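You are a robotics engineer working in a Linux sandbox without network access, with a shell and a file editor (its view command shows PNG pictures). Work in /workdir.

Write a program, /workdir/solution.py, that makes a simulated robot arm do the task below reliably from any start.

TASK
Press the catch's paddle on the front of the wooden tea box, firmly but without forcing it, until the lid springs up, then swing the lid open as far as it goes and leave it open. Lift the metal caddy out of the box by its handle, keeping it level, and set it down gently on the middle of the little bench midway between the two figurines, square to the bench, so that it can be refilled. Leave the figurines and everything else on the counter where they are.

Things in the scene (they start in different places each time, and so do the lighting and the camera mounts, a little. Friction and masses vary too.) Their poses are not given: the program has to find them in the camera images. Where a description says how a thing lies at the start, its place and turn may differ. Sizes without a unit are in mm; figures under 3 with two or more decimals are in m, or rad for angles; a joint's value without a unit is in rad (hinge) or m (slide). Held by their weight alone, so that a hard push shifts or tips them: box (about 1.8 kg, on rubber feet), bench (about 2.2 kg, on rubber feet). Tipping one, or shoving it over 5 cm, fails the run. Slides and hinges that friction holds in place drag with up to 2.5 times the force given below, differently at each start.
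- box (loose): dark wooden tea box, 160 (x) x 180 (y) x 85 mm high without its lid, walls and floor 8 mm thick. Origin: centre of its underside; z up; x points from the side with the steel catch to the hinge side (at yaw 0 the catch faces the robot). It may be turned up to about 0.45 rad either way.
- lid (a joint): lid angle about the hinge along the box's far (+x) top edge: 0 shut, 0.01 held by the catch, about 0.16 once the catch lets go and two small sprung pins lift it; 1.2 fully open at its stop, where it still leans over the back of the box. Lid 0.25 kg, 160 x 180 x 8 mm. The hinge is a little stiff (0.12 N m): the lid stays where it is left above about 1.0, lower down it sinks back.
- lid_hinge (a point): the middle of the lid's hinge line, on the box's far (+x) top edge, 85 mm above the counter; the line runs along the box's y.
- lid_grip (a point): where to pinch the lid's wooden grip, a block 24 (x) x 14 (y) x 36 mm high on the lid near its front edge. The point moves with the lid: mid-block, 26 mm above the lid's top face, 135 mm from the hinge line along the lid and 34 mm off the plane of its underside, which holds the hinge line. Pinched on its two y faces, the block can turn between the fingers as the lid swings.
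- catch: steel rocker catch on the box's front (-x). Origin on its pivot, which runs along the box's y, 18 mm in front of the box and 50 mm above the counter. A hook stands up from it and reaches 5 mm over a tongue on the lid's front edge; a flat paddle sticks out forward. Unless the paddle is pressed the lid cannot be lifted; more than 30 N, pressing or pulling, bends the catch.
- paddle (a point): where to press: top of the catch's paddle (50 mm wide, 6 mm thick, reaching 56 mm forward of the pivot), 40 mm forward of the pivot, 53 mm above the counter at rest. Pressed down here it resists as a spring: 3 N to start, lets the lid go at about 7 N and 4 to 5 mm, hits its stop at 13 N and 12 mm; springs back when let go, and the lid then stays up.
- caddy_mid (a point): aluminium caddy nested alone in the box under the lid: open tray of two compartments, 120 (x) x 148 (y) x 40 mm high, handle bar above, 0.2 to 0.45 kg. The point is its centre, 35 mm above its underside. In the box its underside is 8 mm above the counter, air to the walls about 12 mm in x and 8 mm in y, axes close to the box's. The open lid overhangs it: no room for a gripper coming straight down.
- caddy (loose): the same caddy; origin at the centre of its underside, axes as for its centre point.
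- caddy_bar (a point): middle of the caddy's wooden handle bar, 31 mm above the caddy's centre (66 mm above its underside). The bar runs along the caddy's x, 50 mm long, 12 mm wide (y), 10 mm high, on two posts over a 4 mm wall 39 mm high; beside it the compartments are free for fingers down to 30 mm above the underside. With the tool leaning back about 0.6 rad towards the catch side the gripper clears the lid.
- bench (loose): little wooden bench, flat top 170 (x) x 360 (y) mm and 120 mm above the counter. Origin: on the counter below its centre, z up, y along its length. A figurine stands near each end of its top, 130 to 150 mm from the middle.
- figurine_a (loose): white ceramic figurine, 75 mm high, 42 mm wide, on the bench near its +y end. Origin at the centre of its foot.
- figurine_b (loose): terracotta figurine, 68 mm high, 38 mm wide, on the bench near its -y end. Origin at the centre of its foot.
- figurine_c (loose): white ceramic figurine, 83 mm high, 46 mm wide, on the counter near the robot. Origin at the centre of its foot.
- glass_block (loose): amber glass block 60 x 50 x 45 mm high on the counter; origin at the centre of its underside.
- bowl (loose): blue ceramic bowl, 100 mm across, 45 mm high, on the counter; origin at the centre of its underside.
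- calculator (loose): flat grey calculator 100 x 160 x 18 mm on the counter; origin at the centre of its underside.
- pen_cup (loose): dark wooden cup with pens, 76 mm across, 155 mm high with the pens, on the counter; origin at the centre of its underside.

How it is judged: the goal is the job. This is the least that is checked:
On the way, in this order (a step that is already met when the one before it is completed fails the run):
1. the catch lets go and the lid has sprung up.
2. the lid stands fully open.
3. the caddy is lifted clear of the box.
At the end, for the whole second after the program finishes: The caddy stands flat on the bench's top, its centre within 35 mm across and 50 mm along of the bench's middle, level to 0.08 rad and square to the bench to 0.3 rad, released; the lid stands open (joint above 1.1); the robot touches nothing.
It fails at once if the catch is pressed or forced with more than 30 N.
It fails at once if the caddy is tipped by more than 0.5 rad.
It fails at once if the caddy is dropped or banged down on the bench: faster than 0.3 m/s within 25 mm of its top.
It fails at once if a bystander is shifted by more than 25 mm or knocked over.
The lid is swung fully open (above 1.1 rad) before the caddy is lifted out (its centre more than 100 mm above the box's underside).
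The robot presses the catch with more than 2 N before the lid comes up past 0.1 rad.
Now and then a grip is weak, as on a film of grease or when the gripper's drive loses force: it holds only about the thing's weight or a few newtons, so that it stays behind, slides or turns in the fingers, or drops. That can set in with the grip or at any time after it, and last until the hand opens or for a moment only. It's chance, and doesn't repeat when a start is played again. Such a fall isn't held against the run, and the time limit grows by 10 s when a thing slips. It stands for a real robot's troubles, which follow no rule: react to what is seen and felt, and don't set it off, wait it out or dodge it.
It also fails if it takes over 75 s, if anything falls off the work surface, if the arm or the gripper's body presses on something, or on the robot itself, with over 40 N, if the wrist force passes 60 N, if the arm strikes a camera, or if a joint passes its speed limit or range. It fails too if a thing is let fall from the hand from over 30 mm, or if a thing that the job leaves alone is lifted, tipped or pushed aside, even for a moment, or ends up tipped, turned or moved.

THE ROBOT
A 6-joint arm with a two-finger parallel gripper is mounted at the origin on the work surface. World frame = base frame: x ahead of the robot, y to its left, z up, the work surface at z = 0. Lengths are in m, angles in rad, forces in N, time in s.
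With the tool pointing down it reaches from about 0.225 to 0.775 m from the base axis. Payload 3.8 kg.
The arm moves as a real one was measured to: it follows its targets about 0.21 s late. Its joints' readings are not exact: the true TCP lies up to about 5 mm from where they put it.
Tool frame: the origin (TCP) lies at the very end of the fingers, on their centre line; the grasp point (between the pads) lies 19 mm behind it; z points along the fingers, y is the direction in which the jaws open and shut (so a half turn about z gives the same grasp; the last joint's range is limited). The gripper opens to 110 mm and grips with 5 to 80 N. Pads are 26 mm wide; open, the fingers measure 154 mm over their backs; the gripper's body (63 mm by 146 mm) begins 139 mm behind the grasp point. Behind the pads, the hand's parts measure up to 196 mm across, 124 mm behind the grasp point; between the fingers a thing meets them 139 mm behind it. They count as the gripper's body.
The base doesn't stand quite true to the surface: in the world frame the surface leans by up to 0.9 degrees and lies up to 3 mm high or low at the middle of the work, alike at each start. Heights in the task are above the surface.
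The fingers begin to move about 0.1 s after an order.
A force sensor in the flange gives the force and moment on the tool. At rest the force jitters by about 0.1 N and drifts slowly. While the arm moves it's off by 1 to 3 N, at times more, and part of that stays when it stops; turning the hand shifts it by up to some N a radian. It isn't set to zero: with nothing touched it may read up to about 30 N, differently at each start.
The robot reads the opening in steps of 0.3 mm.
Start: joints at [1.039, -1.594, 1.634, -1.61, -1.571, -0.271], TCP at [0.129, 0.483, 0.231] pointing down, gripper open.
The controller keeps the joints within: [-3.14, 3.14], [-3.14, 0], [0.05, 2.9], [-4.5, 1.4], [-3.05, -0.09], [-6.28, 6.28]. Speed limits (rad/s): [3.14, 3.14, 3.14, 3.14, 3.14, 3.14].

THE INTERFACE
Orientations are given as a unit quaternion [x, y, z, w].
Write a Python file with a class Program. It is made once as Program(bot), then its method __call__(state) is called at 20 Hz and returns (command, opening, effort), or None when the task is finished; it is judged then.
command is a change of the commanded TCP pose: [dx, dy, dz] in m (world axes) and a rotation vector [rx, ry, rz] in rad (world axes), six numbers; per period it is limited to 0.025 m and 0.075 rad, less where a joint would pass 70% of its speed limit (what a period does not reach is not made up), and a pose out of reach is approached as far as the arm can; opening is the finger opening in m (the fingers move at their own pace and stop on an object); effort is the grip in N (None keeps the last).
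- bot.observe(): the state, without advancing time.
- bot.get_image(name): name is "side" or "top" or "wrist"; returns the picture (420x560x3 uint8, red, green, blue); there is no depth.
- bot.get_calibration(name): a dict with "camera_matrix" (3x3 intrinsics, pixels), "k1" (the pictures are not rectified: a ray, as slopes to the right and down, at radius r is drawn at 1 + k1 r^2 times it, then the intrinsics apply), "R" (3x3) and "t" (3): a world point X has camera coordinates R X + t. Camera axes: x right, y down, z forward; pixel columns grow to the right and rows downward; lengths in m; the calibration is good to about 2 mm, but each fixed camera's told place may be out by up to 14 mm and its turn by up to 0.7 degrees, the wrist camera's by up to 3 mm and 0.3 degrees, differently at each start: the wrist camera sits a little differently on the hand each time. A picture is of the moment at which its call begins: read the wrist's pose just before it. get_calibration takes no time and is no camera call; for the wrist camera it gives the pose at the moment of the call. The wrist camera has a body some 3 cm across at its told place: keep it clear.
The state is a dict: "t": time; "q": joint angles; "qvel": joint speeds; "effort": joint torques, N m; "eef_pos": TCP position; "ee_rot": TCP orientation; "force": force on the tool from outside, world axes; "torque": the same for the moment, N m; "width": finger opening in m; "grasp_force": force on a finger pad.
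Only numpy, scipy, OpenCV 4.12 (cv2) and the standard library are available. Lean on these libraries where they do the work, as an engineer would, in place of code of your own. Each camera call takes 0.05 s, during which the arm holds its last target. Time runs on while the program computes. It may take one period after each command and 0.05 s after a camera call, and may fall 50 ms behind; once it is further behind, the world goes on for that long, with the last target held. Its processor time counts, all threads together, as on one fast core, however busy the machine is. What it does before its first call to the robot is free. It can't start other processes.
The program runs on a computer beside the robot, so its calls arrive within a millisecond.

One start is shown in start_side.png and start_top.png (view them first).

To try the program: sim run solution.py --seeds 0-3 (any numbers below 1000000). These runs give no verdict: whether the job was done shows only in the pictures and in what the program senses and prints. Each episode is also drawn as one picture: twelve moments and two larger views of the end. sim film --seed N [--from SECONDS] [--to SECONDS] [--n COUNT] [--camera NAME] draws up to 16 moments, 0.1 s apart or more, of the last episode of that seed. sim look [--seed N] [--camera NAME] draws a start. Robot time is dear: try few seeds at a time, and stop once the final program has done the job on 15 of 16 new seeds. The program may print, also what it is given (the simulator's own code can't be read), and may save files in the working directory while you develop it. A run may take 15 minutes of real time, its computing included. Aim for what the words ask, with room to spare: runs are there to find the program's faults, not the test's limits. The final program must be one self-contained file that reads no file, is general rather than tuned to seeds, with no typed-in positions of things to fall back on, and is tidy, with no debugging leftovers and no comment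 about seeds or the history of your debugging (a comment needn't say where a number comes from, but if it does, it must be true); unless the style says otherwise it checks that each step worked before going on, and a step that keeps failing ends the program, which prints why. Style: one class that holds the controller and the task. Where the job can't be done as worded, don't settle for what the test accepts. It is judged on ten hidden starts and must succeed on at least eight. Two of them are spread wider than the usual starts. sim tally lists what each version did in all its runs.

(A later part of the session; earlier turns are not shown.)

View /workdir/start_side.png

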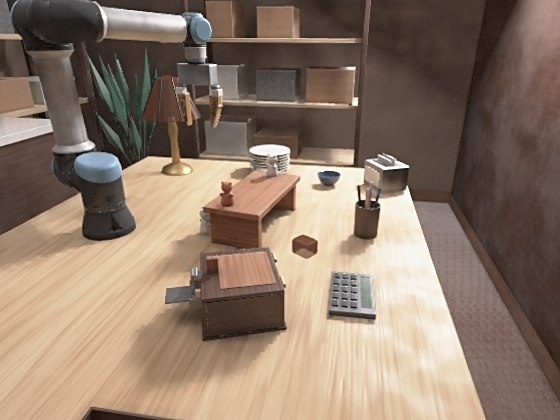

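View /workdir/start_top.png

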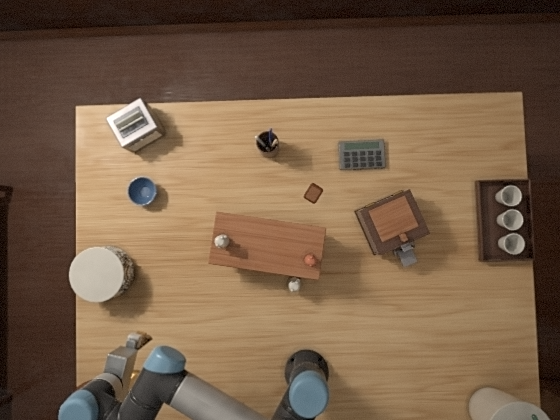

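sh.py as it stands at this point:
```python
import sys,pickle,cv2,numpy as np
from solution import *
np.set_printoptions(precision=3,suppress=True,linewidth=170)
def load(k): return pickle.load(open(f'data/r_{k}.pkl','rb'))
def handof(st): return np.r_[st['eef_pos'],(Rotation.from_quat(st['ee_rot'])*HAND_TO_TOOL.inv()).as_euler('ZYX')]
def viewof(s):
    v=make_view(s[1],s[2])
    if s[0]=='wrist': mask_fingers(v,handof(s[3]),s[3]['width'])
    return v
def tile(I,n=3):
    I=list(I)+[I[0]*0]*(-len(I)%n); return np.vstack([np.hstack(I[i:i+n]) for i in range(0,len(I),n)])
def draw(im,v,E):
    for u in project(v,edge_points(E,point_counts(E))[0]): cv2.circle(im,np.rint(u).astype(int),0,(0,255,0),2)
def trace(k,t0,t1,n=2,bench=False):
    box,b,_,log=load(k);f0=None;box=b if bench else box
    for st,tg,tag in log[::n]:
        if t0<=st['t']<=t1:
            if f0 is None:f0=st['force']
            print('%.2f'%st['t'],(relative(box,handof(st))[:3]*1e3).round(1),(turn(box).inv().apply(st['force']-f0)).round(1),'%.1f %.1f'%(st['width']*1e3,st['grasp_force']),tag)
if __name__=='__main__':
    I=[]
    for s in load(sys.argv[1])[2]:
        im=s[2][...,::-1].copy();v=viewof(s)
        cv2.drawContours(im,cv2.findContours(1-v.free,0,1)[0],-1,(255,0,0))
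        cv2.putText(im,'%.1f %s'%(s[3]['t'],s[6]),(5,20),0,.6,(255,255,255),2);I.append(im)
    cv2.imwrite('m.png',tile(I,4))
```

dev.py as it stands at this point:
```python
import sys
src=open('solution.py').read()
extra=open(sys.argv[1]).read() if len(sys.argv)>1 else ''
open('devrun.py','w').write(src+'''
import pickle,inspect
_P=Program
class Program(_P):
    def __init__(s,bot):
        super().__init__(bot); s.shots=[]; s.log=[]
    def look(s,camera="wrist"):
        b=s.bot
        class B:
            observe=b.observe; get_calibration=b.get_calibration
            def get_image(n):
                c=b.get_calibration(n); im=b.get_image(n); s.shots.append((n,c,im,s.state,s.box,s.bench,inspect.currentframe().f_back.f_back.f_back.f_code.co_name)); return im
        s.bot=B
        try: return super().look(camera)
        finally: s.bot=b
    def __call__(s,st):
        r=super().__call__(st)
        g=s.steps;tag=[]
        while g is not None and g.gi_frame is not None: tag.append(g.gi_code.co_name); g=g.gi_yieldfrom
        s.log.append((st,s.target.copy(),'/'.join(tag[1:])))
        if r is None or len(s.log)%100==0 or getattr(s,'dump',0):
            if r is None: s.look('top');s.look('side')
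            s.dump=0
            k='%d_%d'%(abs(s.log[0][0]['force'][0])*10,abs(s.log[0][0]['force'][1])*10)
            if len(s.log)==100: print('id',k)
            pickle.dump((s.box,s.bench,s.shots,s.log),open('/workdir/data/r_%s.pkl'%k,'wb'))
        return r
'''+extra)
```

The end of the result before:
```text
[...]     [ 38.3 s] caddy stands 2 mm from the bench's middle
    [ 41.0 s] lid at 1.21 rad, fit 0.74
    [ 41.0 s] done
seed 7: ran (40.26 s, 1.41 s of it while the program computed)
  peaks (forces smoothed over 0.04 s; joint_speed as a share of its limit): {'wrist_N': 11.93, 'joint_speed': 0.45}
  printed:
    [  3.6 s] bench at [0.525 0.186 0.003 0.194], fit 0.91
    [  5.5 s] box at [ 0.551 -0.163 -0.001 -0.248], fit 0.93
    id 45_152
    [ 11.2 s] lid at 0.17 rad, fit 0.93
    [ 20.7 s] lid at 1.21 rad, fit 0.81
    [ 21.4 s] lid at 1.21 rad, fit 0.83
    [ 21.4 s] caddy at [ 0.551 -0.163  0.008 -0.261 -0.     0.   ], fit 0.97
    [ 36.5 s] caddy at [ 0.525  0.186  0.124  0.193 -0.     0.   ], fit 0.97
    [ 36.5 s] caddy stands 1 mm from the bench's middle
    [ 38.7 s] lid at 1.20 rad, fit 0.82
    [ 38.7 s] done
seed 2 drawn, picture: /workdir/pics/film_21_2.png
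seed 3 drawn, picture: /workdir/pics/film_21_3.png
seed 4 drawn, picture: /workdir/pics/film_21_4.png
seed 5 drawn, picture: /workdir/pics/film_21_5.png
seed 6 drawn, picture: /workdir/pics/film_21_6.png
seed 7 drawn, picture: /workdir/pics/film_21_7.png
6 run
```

```bash
cd /workdir; cat > st.py <<'E'
from sh import *
import glob
for f in sorted(glob.glob('data/r_*')):
    box,bench,S,log=pickle.load(open(f,'rb'))
    T=np.array([l[0]['t'] for l in log]);F=turn(box).inv().apply([l[0]['force'] for l in log]);G=[l[2] for l in log];Q=np.array([l[0]['q'] for l in log])
    def idx(k): return np.array([i for i,g in enumerate(G) if k in g])
    def rng(k,pre):
        i=idx(k)
        if not len(i): return None
        d=F[i]-F[i[0]+pre-2:i[0]+pre+1].mean(0);return d.min(0).round(1),d.max(0).round(1)
    i=idx('lead_lid');h=relative(box,handof(log[i[-1]][0]))
    print(f,'press',rng('press_catch',len(idx('press_catch'))//2)[1],'lid',*rng('lead_lid',-10),'endx %.1f'%(h[0]*1e3),'\n    lift',*rng('lift_from_box',12),'set',rng('set_down',10)[1],'w',min(log[j][0]['width'] for j in idx('deliver')),'q3max %.2f q5'%Q[:,2].max(),Q[:,4].min().round(2),Q[:,4].max().round(2))
E
python3 st.py
```

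View /workdir/pics/film_21_2.png

```text
data/r_190_15.pkl press [ 1.3  1.8 10.6] lid [-7.  -5.  -4.7] [ 0.1 -1.6  0.4] endx 66.0 
    lift [-1.  -0.5 -0.5] [0.6 1.1 5.2] set [0.9 0.9 5.6] w 0.009576000000000001 q3max 2.16 q5 -1.87 -1.14
data/r_37_191.pkl press [ 0.9  2.1 11.4] lid [-6.7 -2.3 -5.5] [0.8 0.4 0.4] endx 66.8 
    lift [-1.9 -1.  -0.7] [0.8 0.4 5.7] set [1.1 0.4 4.5] w 0.009576000000000001 q3max 2.31 q5 -1.81 -1.1
data/r_45_152.pkl press [ 0.6  1.4 10.9] lid [-7.9 -3.9 -4.7] [-0.4 -1.2  2.8] endx 69.0 
    lift [-1.4 -1.  -1. ] [1.5 0.7 5.5] set [0.7 0.6 5. ] w 0.009576000000000001 q3max 2.39 q5 -1.57 -1.3
data/r_6_59.pkl press [ 1.3  1.1 10.4] lid [-8.6 -4.3 -5.1] [-0.3 -0.9  1.8] endx 65.8 
    lift [-0.7 -1.  -1.1] [1.  0.4 5.3] set [0.8 0.8 5.9] w 0.009576000000000001 q3max 2.43 q5 -1.93 -1.16
data/r_76_0.pkl press [ 0.9  2.6 10.8] lid [-7.7 -4.  -6.3] [ 0.4 -0.1  0.9] endx 65.1 
    lift [-1.3 -0.8 -1.5] [0.9 0.9 5.2] set [0.8 1.4 6. ] w 0.009576000000000001 q3max 2.20 q5 -2.0 -0.99
data/r_85_216.pkl press [ 1.2  0.8 11.1] lid [-7.6 -5.1 -5.8] [ 0.7 -1.3  1.6] endx 67.0 
    lift [-1.6 -0.5 -0.7] [1.1 0.7 5.2] set [0.9 1.1 5.9] w 0.009576000000000001 q3max 2.35 q5 -1.94 -1.08
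```

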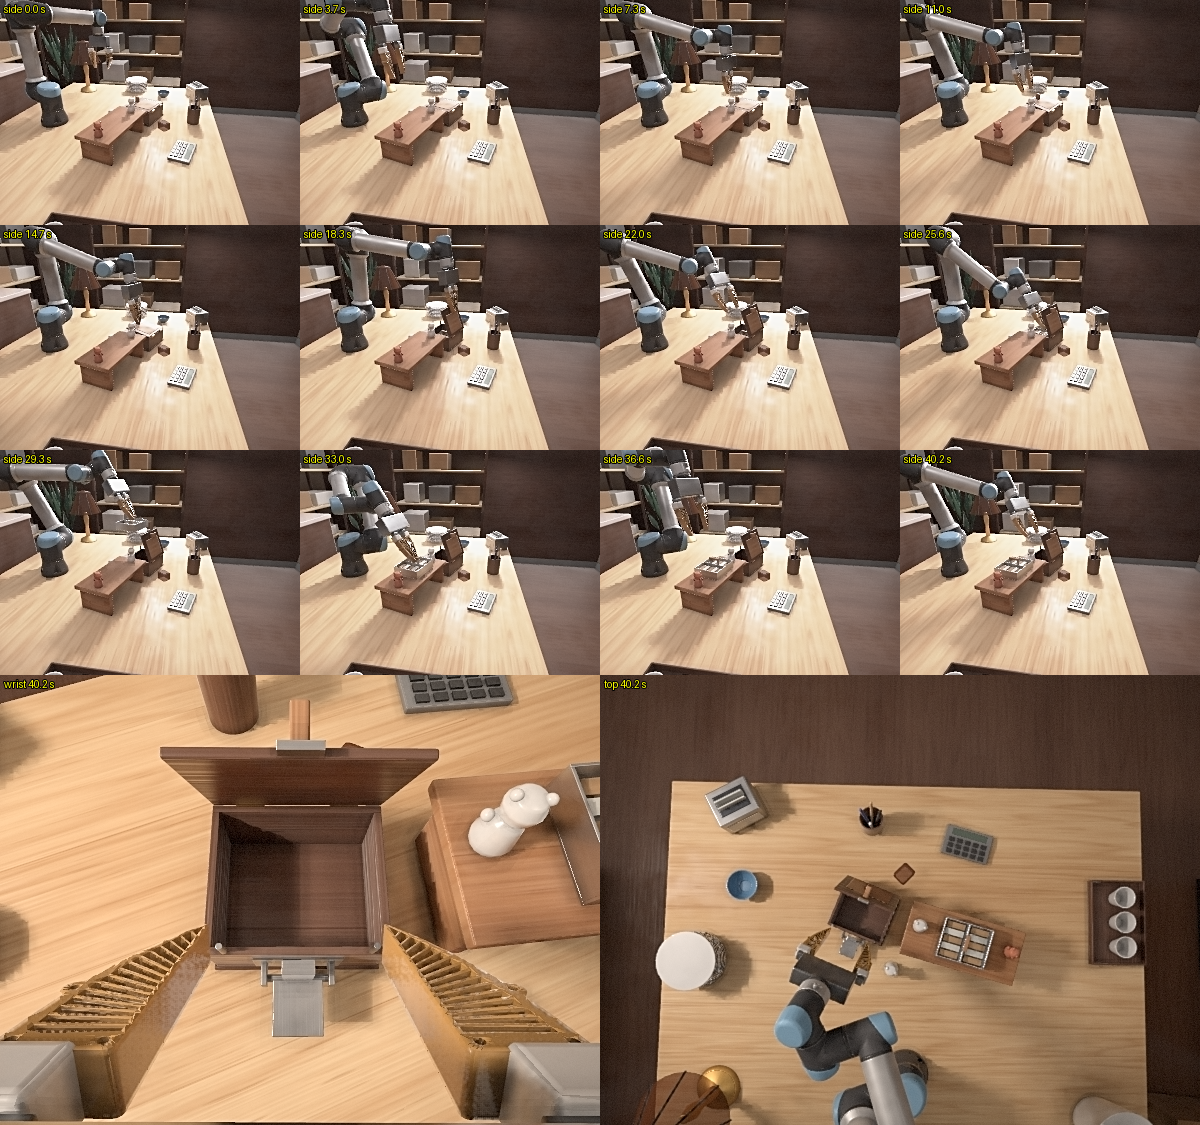

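```bash
cd /workdir; cat > inj.py <<'E'
_Q=Program
class Program(_Q):
    done=None;until=-1
    def __call__(s,st):
        r=super().__call__(st)
        if r is None: return r
        if s.done is None: s.done=set()
        tag=s.log[-1][2]
        if s.box is not None:
            h=relative(s.box,s.hand());b=relative(s.bench,s.hand())
            C={'lid':'lead_lid' in tag and h[2]>.19,'stay':'lift_from_box' in tag,'rim':'lift' in tag and h[2]>.2,
               'top':'deliver' in tag and abs(b[1])<.33,'bench':'deliver' in tag and abs(b[1])<.02 and b[2]<.27,'narrow':'lift' in tag and h[2]>.155}
            for k in CASES:
                if C[k] and k not in s.done:
                    s.done.add(k);s.until=st['t']+(1.0 if k=='stay' else .35);s.say('INJECT '+k)
        if st['t']<s.until: s.dump=1;return r[0],.02,r[2]
        return r
E
mk(){ (cat inj.py; echo "CASES=$2") > x.py; python3 dev.py x.py; mv devrun.py inj_$1.py; }
mk a "['lid','stay']"; mk b "['rim']"; mk c "['top']"; mk d "['bench']"
sim run inj_a.py --seeds 8; sim run inj_b.py --seeds 9;  sim run inj_c.py --seeds 1; sim run inj_d.py --seeds 10
```

```text
seed 8: ran (55.25 s, 2.4 s of it while the program computed)
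  peaks (forces smoothed over 0.04 s; joint_speed as a share of its limit): {'wrist_N': 10.81, 'joint_speed': 0.43}
  printed:
    [  4.6 s] bench at [ 0.502 -0.205 -0.002 -0.079], fit 0.96
    id 3_8
    [  6.9 s] box at [0.524 0.269 0.005 0.255], fit 0.92
    [ 12.6 s] lid at 0.13 rad, fit 0.83
    [ 17.1 s] INJECT lid
    [ 17.7 s] lost the lid's grip
    [ 20.2 s] lid at 0.80 rad, fit 0.80
    [ 28.1 s] lid at 1.20 rad, fit 0.79
    [ 28.6 s] lid at 1.21 rad, fit 0.78
    [ 28.6 s] caddy at [ 0.523  0.269  0.014  0.237 -0.     0.   ], fit 0.95
    [ 31.3 s] INJECT stay
    [ 32.5 s] caddy has moved in the hand by [ 0.013  0.01  -0.008 -0.006 -0.025  0.006], fit 0.84
    [ 33.4 s] the caddy did not come along
    [ 35.4 s] lid at 1.21 rad, fit 0.79
    [ 35.4 s] caddy at [ 0.522  0.271  0.014  0.23  -0.     0.   ], fit 0.94
    [ 45.4 s] caddy has moved in the hand by [-0.    -0.    -0.007 -0.003 -0.008  0.009], fit 1.00
    [ 51.1 s] caddy at [ 0.503 -0.205  0.118 -0.081 -0.     0.   ], fit 0.96
    [ 51.1 s] caddy stands 1 mm from the bench's middle
    [ 53.7 s] lid at 1.20 rad, fit 0.76
    [ 53.7 s] done
seed 8 drawn, picture: /workdir/pics/film_22_8.png
1 run
seed 9: ran (44.99 s, 9.49 s of it while the program computed)
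  peaks (forces smoothed over 0.04 s; joint_speed as a share of its limit): {'wrist_N': 11.15, 'joint_speed': 0.29}
  printed:
    [  3.8 s] bench at [0.58  0.155 0.001 0.25 ], fit 0.78
    id 84_56
    [  6.0 s] box at [ 0.511 -0.281 -0.001  0.25 ], fit 0.92
    [ 11.8 s] lid at 0.15 rad, fit 0.96
    [ 21.3 s] lid at 1.20 rad, fit 0.78
    [ 21.8 s] lid at 1.20 rad, fit 0.79
    [ 21.8 s] caddy at [ 0.51  -0.281  0.007  0.228 -0.     0.   ], fit 0.92
    [ 28.0 s] INJECT rim
    [ 29.0 s] the caddy did not come along
    [ 31.2 s] lid at 1.17 rad, fit 0.74
    [ 40.9 s] caddy at [ 0.485 -0.286  0.081  0.257  0.379  0.024], fit 0.48
    [ 40.9 s] giving up: cannot find the caddy standing handle up
seed 9 drawn, picture: /workdir/pics/film_23_9.png
1 run
seed 1: ran (54.02 s, 2.67 s of it while the program computed)
  peaks (forces smoothed over 0.04 s; joint_speed as a share of its limit): {'wrist_N': 11.57, 'joint_speed': 0.36}
  printed:
    [  3.6 s] bench at [ 0.575  0.324  0.004 -0.055], fit 0.90
    id 24_154
    [  6.6 s] box at [ 0.579 -0.317 -0.004  0.403], fit 0.87
    [ 12.4 s] lid at 0.17 rad, fit 0.89
    [ 22.0 s] lid at 1.21 rad, fit 0.80
    [ 22.8 s] lid at 1.19 rad, fit 0.65
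    [ 22.8 s] caddy at [ 0.574 -0.315  0.004  0.387 -0.     0.   ], fit 0.88
    [ 31.4 s] INJECT top
    [ 32.4 s] the caddy did not come along
    [ 35.9 s] caddy at [ 0.561  0.055 -0.001  0.541 -0.002  0.006], fit 0.96
    [ 49.1 s] caddy at [ 0.572  0.328  0.124 -0.053 -0.     0.   ], fit 0.95
    [ 49.1 s] caddy stands 5 mm from the bench's middle
    [ 52.5 s] lid at 1.21 rad, fit 0.80
    [ 52.5 s] done
seed 1 drawn, picture: /workdir/pics/film_24_1.png
1 run
seed 10: ran (43.48 s, 1.73 s of it while the program computed)
  peaks (forces smoothed over 0.04 s; joint_speed as a share of its limit): {'wrist_N': 11.03, 'joint_speed': 0.44}
  printed:
    [  5.0 s] bench at [ 0.442 -0.315 -0.006  0.204], fit 0.92
    id 54_282
    [  7.6 s] box at [ 0.578  0.178  0.001 -0.317], fit 0.94
    [ 13.0 s] lid at 0.15 rad, fit 0.90
    [ 22.4 s] lid at 1.21 rad, fit 0.76
    [ 23.2 s] lid at 1.21 rad, fit 0.75
    [ 23.2 s] caddy at [ 0.582  0.182  0.009 -0.325  0.     0.   ], fit 0.91
    [ 32.8 s] INJECT bench
    [ 36.9 s] the caddy did not come along
    [ 39.0 s] caddy at [ 0.437 -0.315  0.115  0.204 -0.     0.   ], fit 0.95
    [ 39.0 s] caddy stands 5 mm from the bench's middle
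    [ 41.9 s] lid at 1.21 rad, fit 0.77
    [ 41.9 s] done
seed 10 drawn, picture: /workdir/pics/film_25_10.png
1 run
```

```bash
cd /workdir; python3 sh.py 84_56; cp m.png m0.png; python3 sh.py 3_8; python3 -c "
from sh import *
trace('54_282',32.6,37.5,3,True);trace('3_8',31,34,3);trace('3_8',36,50,8)"
```

View /workdir/m0.png

View /workdir/m.png

```text
32.73 [ 12.4   0.3 276.3] [0. 0. 0.] 9.6 39.9 move_caddy/transfer/deliver/carry/move
32.88 [ 11.   -2.7 249.1] [ 0.6  0.2 -1.6] 9.6 39.9 move_caddy/transfer/deliver/carry/move
33.02 [ 10.8  -3.3 232.9] [0.2 0.  2.7] 19.4 0.0 move_caddy/transfer/deliver/carry/move
33.17 [ 10.8  -3.4 227.3] [-0.5 -0.1  3.4] 20.0 0.0 move_caddy/transfer/deliver/carry/move
33.33 [ 10.7  -3.4 225.8] [-0.4  0.3  3.9] 3.7 0.0 move_caddy/transfer/deliver/set_down/feel_down/tare
33.82 [ 10.7  -3.5 225.4] [-0.2  0.4  3.9] 0.5 0.0 move_caddy/transfer/deliver/set_down/feel_down/tare
33.97 [ 10.7  -3.5 225.3] [-0.4  0.3  4.2] 0.5 0.0 move_caddy/transfer/deliver/set_down/feel_down
34.12 [ 10.8  -3.5 224.6] [-0.1  0.3  4.6] 0.5 0.0 move_caddy/transfer/deliver/set_down/feel_down
34.27 [ 10.7  -3.4 223.2] [-0.  -0.   4.3] 0.5 0.0 move_caddy/transfer/deliver/set_down/feel_down
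34.42 [ 10.7  -3.5 221.8] [0.3 0.1 3.7] 0.5 0.0 move_caddy/transfer/deliver/set_down/feel_down
34.57 [ 10.8  -3.4 220.3] [0.  0.  3.9] 0.5 0.0 move_caddy/transfer/deliver/set_down/feel_down
34.72 [ 10.7  -3.5 218.8] [0.  0.2 3.8] 0.5 0.0 move_caddy/transfer/deliver/set_down/feel_down
34.87 [ 10.7  -3.5 217.3] [ 0.1 -0.1  3.9] 0.5 0.0 move_caddy/transfer/deliver/set_down/feel_down
35.02 [ 10.7  -3.5 215.8] [0.2 0.3 4. ] 0.5 0.0 move_caddy/transfer/deliver/set_down/feel_down
35.17 [ 10.7  -3.5 214.3] [-0.4 -0.   3.9] 0.5 0.0 move_caddy/transfer/deliver/set_down/feel_down
35.32 [ 10.7  -3.5 212.8] [-0.2  0.   3.7] 0.5 0.0 move_caddy/transfer/deliver/set_down/feel_down
35.47 [ 10.7  -3.4 211.3] [-0.3  0.1  4.1] 0.5 0.0 move_caddy/transfer/deliver/set_down/feel_down
35.62 [ 10.7  -3.5 209.8] [ 0.1 -0.   3.9] 0.5 0.0 move_caddy/transfer/deliver/set_down/feel_down
35.77 [ 10.7  -3.5 208.3] [0.2 0.3 3.7] 0.5 0.0 move_caddy/transfer/deliver/set_down/feel_down
35.92 [ 10.7  -3.5 206.8] [ 0.1 -0.1  4. ] 0.5 0.0 move_caddy/transfer/deliver/set_down/feel_down
36.07 [ 10.7  -3.5 205.3] [0.1 0.3 4.1] 0.5 0.0 move_caddy/transfer/deliver/set_down/feel_down
36.22 [ 10.7  -3.5 203.8] [0.1 0.3 4.3] 0.5 0.0 move_caddy/transfer/deliver/set_down/feel_down
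36.37 [ 10.7  -3.5 202.3] [0.2 0.1 4.3] 0.5 0.0 move_caddy/transfer/deliver/set_down/feel_down
36.52 [ 10.8  -3.5 200.9] [-0.   0.2  4.9] 0.5 0.5 move_caddy/transfer/deliver/set_down/feel_down
36.67 [ 10.9  -3.6 199.6] [-0.7  1.1  9.1] 0.5 2.5 move_caddy/transfer/deliver/set_down/halt/wait
36.82 [ 11.   -3.6 199.9] [-0.8  0.8  8. ] 0.5 2.0 move_caddy/transfer/deliver/set_down/halt/wait
36.97 [ 11.   -3.6 200.2] [-0.6  0.5  7. ] 0.5 1.4 move_caddy/transfer/release/wait
37.12 [ 10.8  -3.6 200.1] [-0.  -0.2  3.9] 38.6 0.0 move_caddy/transfer/release/wait
37.27 [ 10.9  -3.5 200.1] [0.1 0.2 4.1] 44.7 0.0 move_caddy/transfer/travel/move
37.42 [ 10.3  -3.5 200.9] [0.6 0.2 3. ] 45.0 0.0 move_caddy/transfer/travel/move
31.03 [10.2 -0.6 58.7] [0. 0. 0.] 19.2 0.0 move_caddy/transfer/pinch/wait
31.18 [10.3 -0.6 58.6] [-0.2 -0.7  0.2] 9.6 40.0 move_caddy/transfer/pinch/wait
31.33 [10.3 -0.7 58.6] [-0.5 -0.6  0.3] 9.6 40.0 move_caddy/transfer/lift/lift_from_box/carry/move
31.48 [10.2 -0.6 59. ] [ 0.4 -0.5 -1.1] 15.7 0.0 move_caddy/transfer/lift/lift_from_box/carry/move
31.63 [10.  -0.6 63.3] [ 0.9  0.3 -0.7] 19.7 0.0 move_caddy/transfer/lift/lift_from_box/carry/move
31.78 [ 8.9 -0.4 71. ] [ 0.7 -0.4 -0.8] 20.0 0.0 move_caddy/transfer/lift/lift_from_box/carry/move
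31.93 [ 7.5 -0.2 79.5] [ 0.5 -0.  -1.4] 20.0 0.0 move_caddy/transfer/lift/lift_from_box/carry/move
32.08 [ 7.  -0.1 88.3] [ 0.4 -0.4 -1. ] 20.0 0.0 move_caddy/transfer/lift/lift_from_box/carry/move
32.23 [ 6.9 -0.1 96. ] [ 0.7 -0.2 -0.1] 20.0 0.0 move_caddy/transfer/lift/lift_from_box/carry/move
32.38 [ 6.8 -0.1 99.2] [ 0.2 -0.3 -0.3] 20.0 0.0 move_caddy/transfer/lift/lift_from_box/carry/move
32.96 [  6.7  -0.1 100.3] [-0.2 -0.2 -1. ] 0.5 0.0 move_caddy/transfer/lift/lift_from_box/set_down/carry/move/halt/wait
33.11 [  6.7  -0.1 100.2] [ 0.1 -0.4 -0.9] 0.5 0.0 move_caddy/transfer/lift/lift_from_box/set_down/carry/move/halt/wait
33.26 [  6.7  -0.  100.2] [-0.2 -0.5 -1.1] 0.5 0.0 move_caddy/transfer/lift/lift_from_box/set_down/halt/wait
33.41 [  6.7  -0.1 100.2] [-0.3 -0.4 -1.2] 0.5 0.0 move_caddy/transfer/release/wait
33.56 [  6.7  -0.1 100.2] [-0.1 -0.2 -1. ] 9.6 0.0 move_caddy/transfer/release/wait
33.71 [  6.7  -0.1 100.3] [-0.2 -0.6 -1.1] 42.8 0.0 move_caddy/transfer/release/wait
33.86 [  6.7  -0.1 100.2] [ 0.1 -0.3 -0.9] 45.0 0.0 move_caddy/transfer/travel/move
36.06 [-73.7   0.4 183. ] [0. 0. 0.] 45.8 0.0 move_caddy/transfer/travel/move
36.46 [-37.6   1.8 128.7] [ 0.4  0.5 -1.5] 45.0 0.0 move_caddy/transfer/move
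36.86 [-17.7   1.7  99.8] [ 0.2  0.9 -1.2] 45.0 0.0 move_caddy/transfer/move
37.26 [ 4.3  1.3 67.5] [ 0.9  0.4 -0.8] 45.0 0.0 move_caddy/transfer/move
37.66 [10.   1.2 58.9] [ 0.9  0.4 -1.1] 45.0 0.0 move_caddy/transfer/pinch/wait
38.06 [10.1  1.2 58.7] [-0.5  0.5 -0.2] 9.6 40.0 move_caddy/transfer/pinch/wait
38.46 [ 9.3  1.1 65.2] [ 1.   0.6 -6. ] 9.6 40.0 move_caddy/transfer/lift/lift_from_box/carry/move
38.86 [ 6.5  0.  87.7] [ 1.6  0.2 -5.6] 9.6 40.0 move_caddy/transfer/lift/lift_from_box/carry/move
39.26 [ 6.3 -0.  99.3] [ 0.9  0.7 -5.8] 9.6 40.0 move_caddy/transfer/lift/lift_from_box/carry/move
39.66 [ 6.2 -0.1 99.7] [ 0.8  0.5 -5.7] 9.6 40.0 move_caddy/transfer/lift/lift_from_box/carry/move
40.11 [  5.9  -0.4 105.1] [ 1.9  0.8 -6.3] 8.0 40.0 move_caddy/transfer/lift/lift_from_box/carry/move
40.51 [  5.3  -1.8 131.2] [ 1.   0.3 -5.3] 8.0 40.0 move_caddy/transfer/lift/lift_from_box/carry/move
40.91 [  0.6  -2.1 158.5] [ 1.6  0.8 -5.9] 8.0 40.0 move_caddy/transfer/lift/lift_from_box/carry/move
41.31 [-13.4  -2.1 182.4] [ 1.4  0.7 -6.5] 8.0 40.0 move_caddy/transfer/lift/lift_from_box/carry/move
41.71 [-25.6  -2.2 202.4] [ 1.8  0.7 -6. ] 8.0 40.0 move_caddy/transfer/lift/carry/move
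42.11 [-43.7  -2.1 256.8] [ 0.2  0.6 -6.7] 8.0 40.0 move_caddy/transfer/lift/carry/move
42.51 [-49.2  -2.3 309.9] [ 1.   0.1 -5.3] 8.0 40.0 move_caddy/transfer/deliver/carry/move
42.91 [-56.2 -43.8 313.9] [ 2.2  1.5 -4.9] 8.0 40.0 move_caddy/transfer/deliver/carry/move
43.31 [ -71.7 -138.8  312.5] [ 1.9  0.9 -5.1] 8.0 40.0 move_caddy/transfer/deliver/carry/move
43.71 [ -88.1 -237.   310.8] [ 1.9  2.4 -5. ] 8.0 40.0 move_caddy/transfer/deliver/carry/move
44.11 [-104.5 -335.3  309.4] [ 1.8  3.1 -4.7] 8.0 40.0 move_caddy/transfer/deliver/carry/move
44.51 [-120.5 -429.5  303.5] [ 1.4  1.4 -4.9] 8.0 40.0 move_caddy/transfer/deliver/carry/move
44.91 [-126.1 -460.4  241.2] [ 2.   2.9 -5.3] 8.0 40.0 move_caddy/transfer/deliver/carry/move
45.31 [-126.5 -461.   218.1] [ 1.6  2.3 -4.9] 8.0 40.0 move_caddy/transfer/deliver/carry/move
46.07 [-125.7 -460.8  210.8] [ 1.6  2.4 -4.4] 8.0 40.0 move_caddy/transfer/deliver/set_down/carry/move
46.47 [-125.5 -460.8  188.1] [ 2.2  2.  -5. ] 8.0 40.0 move_caddy/transfer/deliver/set_down/carry/move
46.87 [-125.6 -460.7  176.9] [ 2.   2.4 -4.5] 8.0 40.0 move_caddy/transfer/deliver/set_down/carry/move
47.27 [-125.6 -460.7  176.5] [ 1.9  2.7 -4.7] 8.0 40.0 move_caddy/transfer/deliver/set_down/carry/move
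47.67 [-125.6 -460.7  176.4] [ 2.4  2.4 -4.5] 8.0 40.0 move_caddy/transfer/deliver/set_down/feel_down
48.07 [-125.6 -460.7  174.3] [ 2.   2.3 -4.7] 8.0 40.0 move_caddy/transfer/deliver/set_down/feel_down
48.47 [-125.6 -460.7  172. ] [ 2.   2.4 -4.8] 8.0 40.0 move_caddy/transfer/deliver/set_down/feel_down
48.87 [-125.4 -460.9  170.9] [ 1.9  2.1 -0.7] 8.0 40.0 move_caddy/transfer/deliver/set_down/halt/wait
49.27 [-125.5 -460.8  171. ] [ 1.6  2.4 -1. ] 44.4 0.0 move_caddy/transfer/release/wait
49.67 [-135.2 -457.6  186. ] [ 3.4  1.7 -3.9] 45.0 0.0 move_caddy/transfer/travel/move
```

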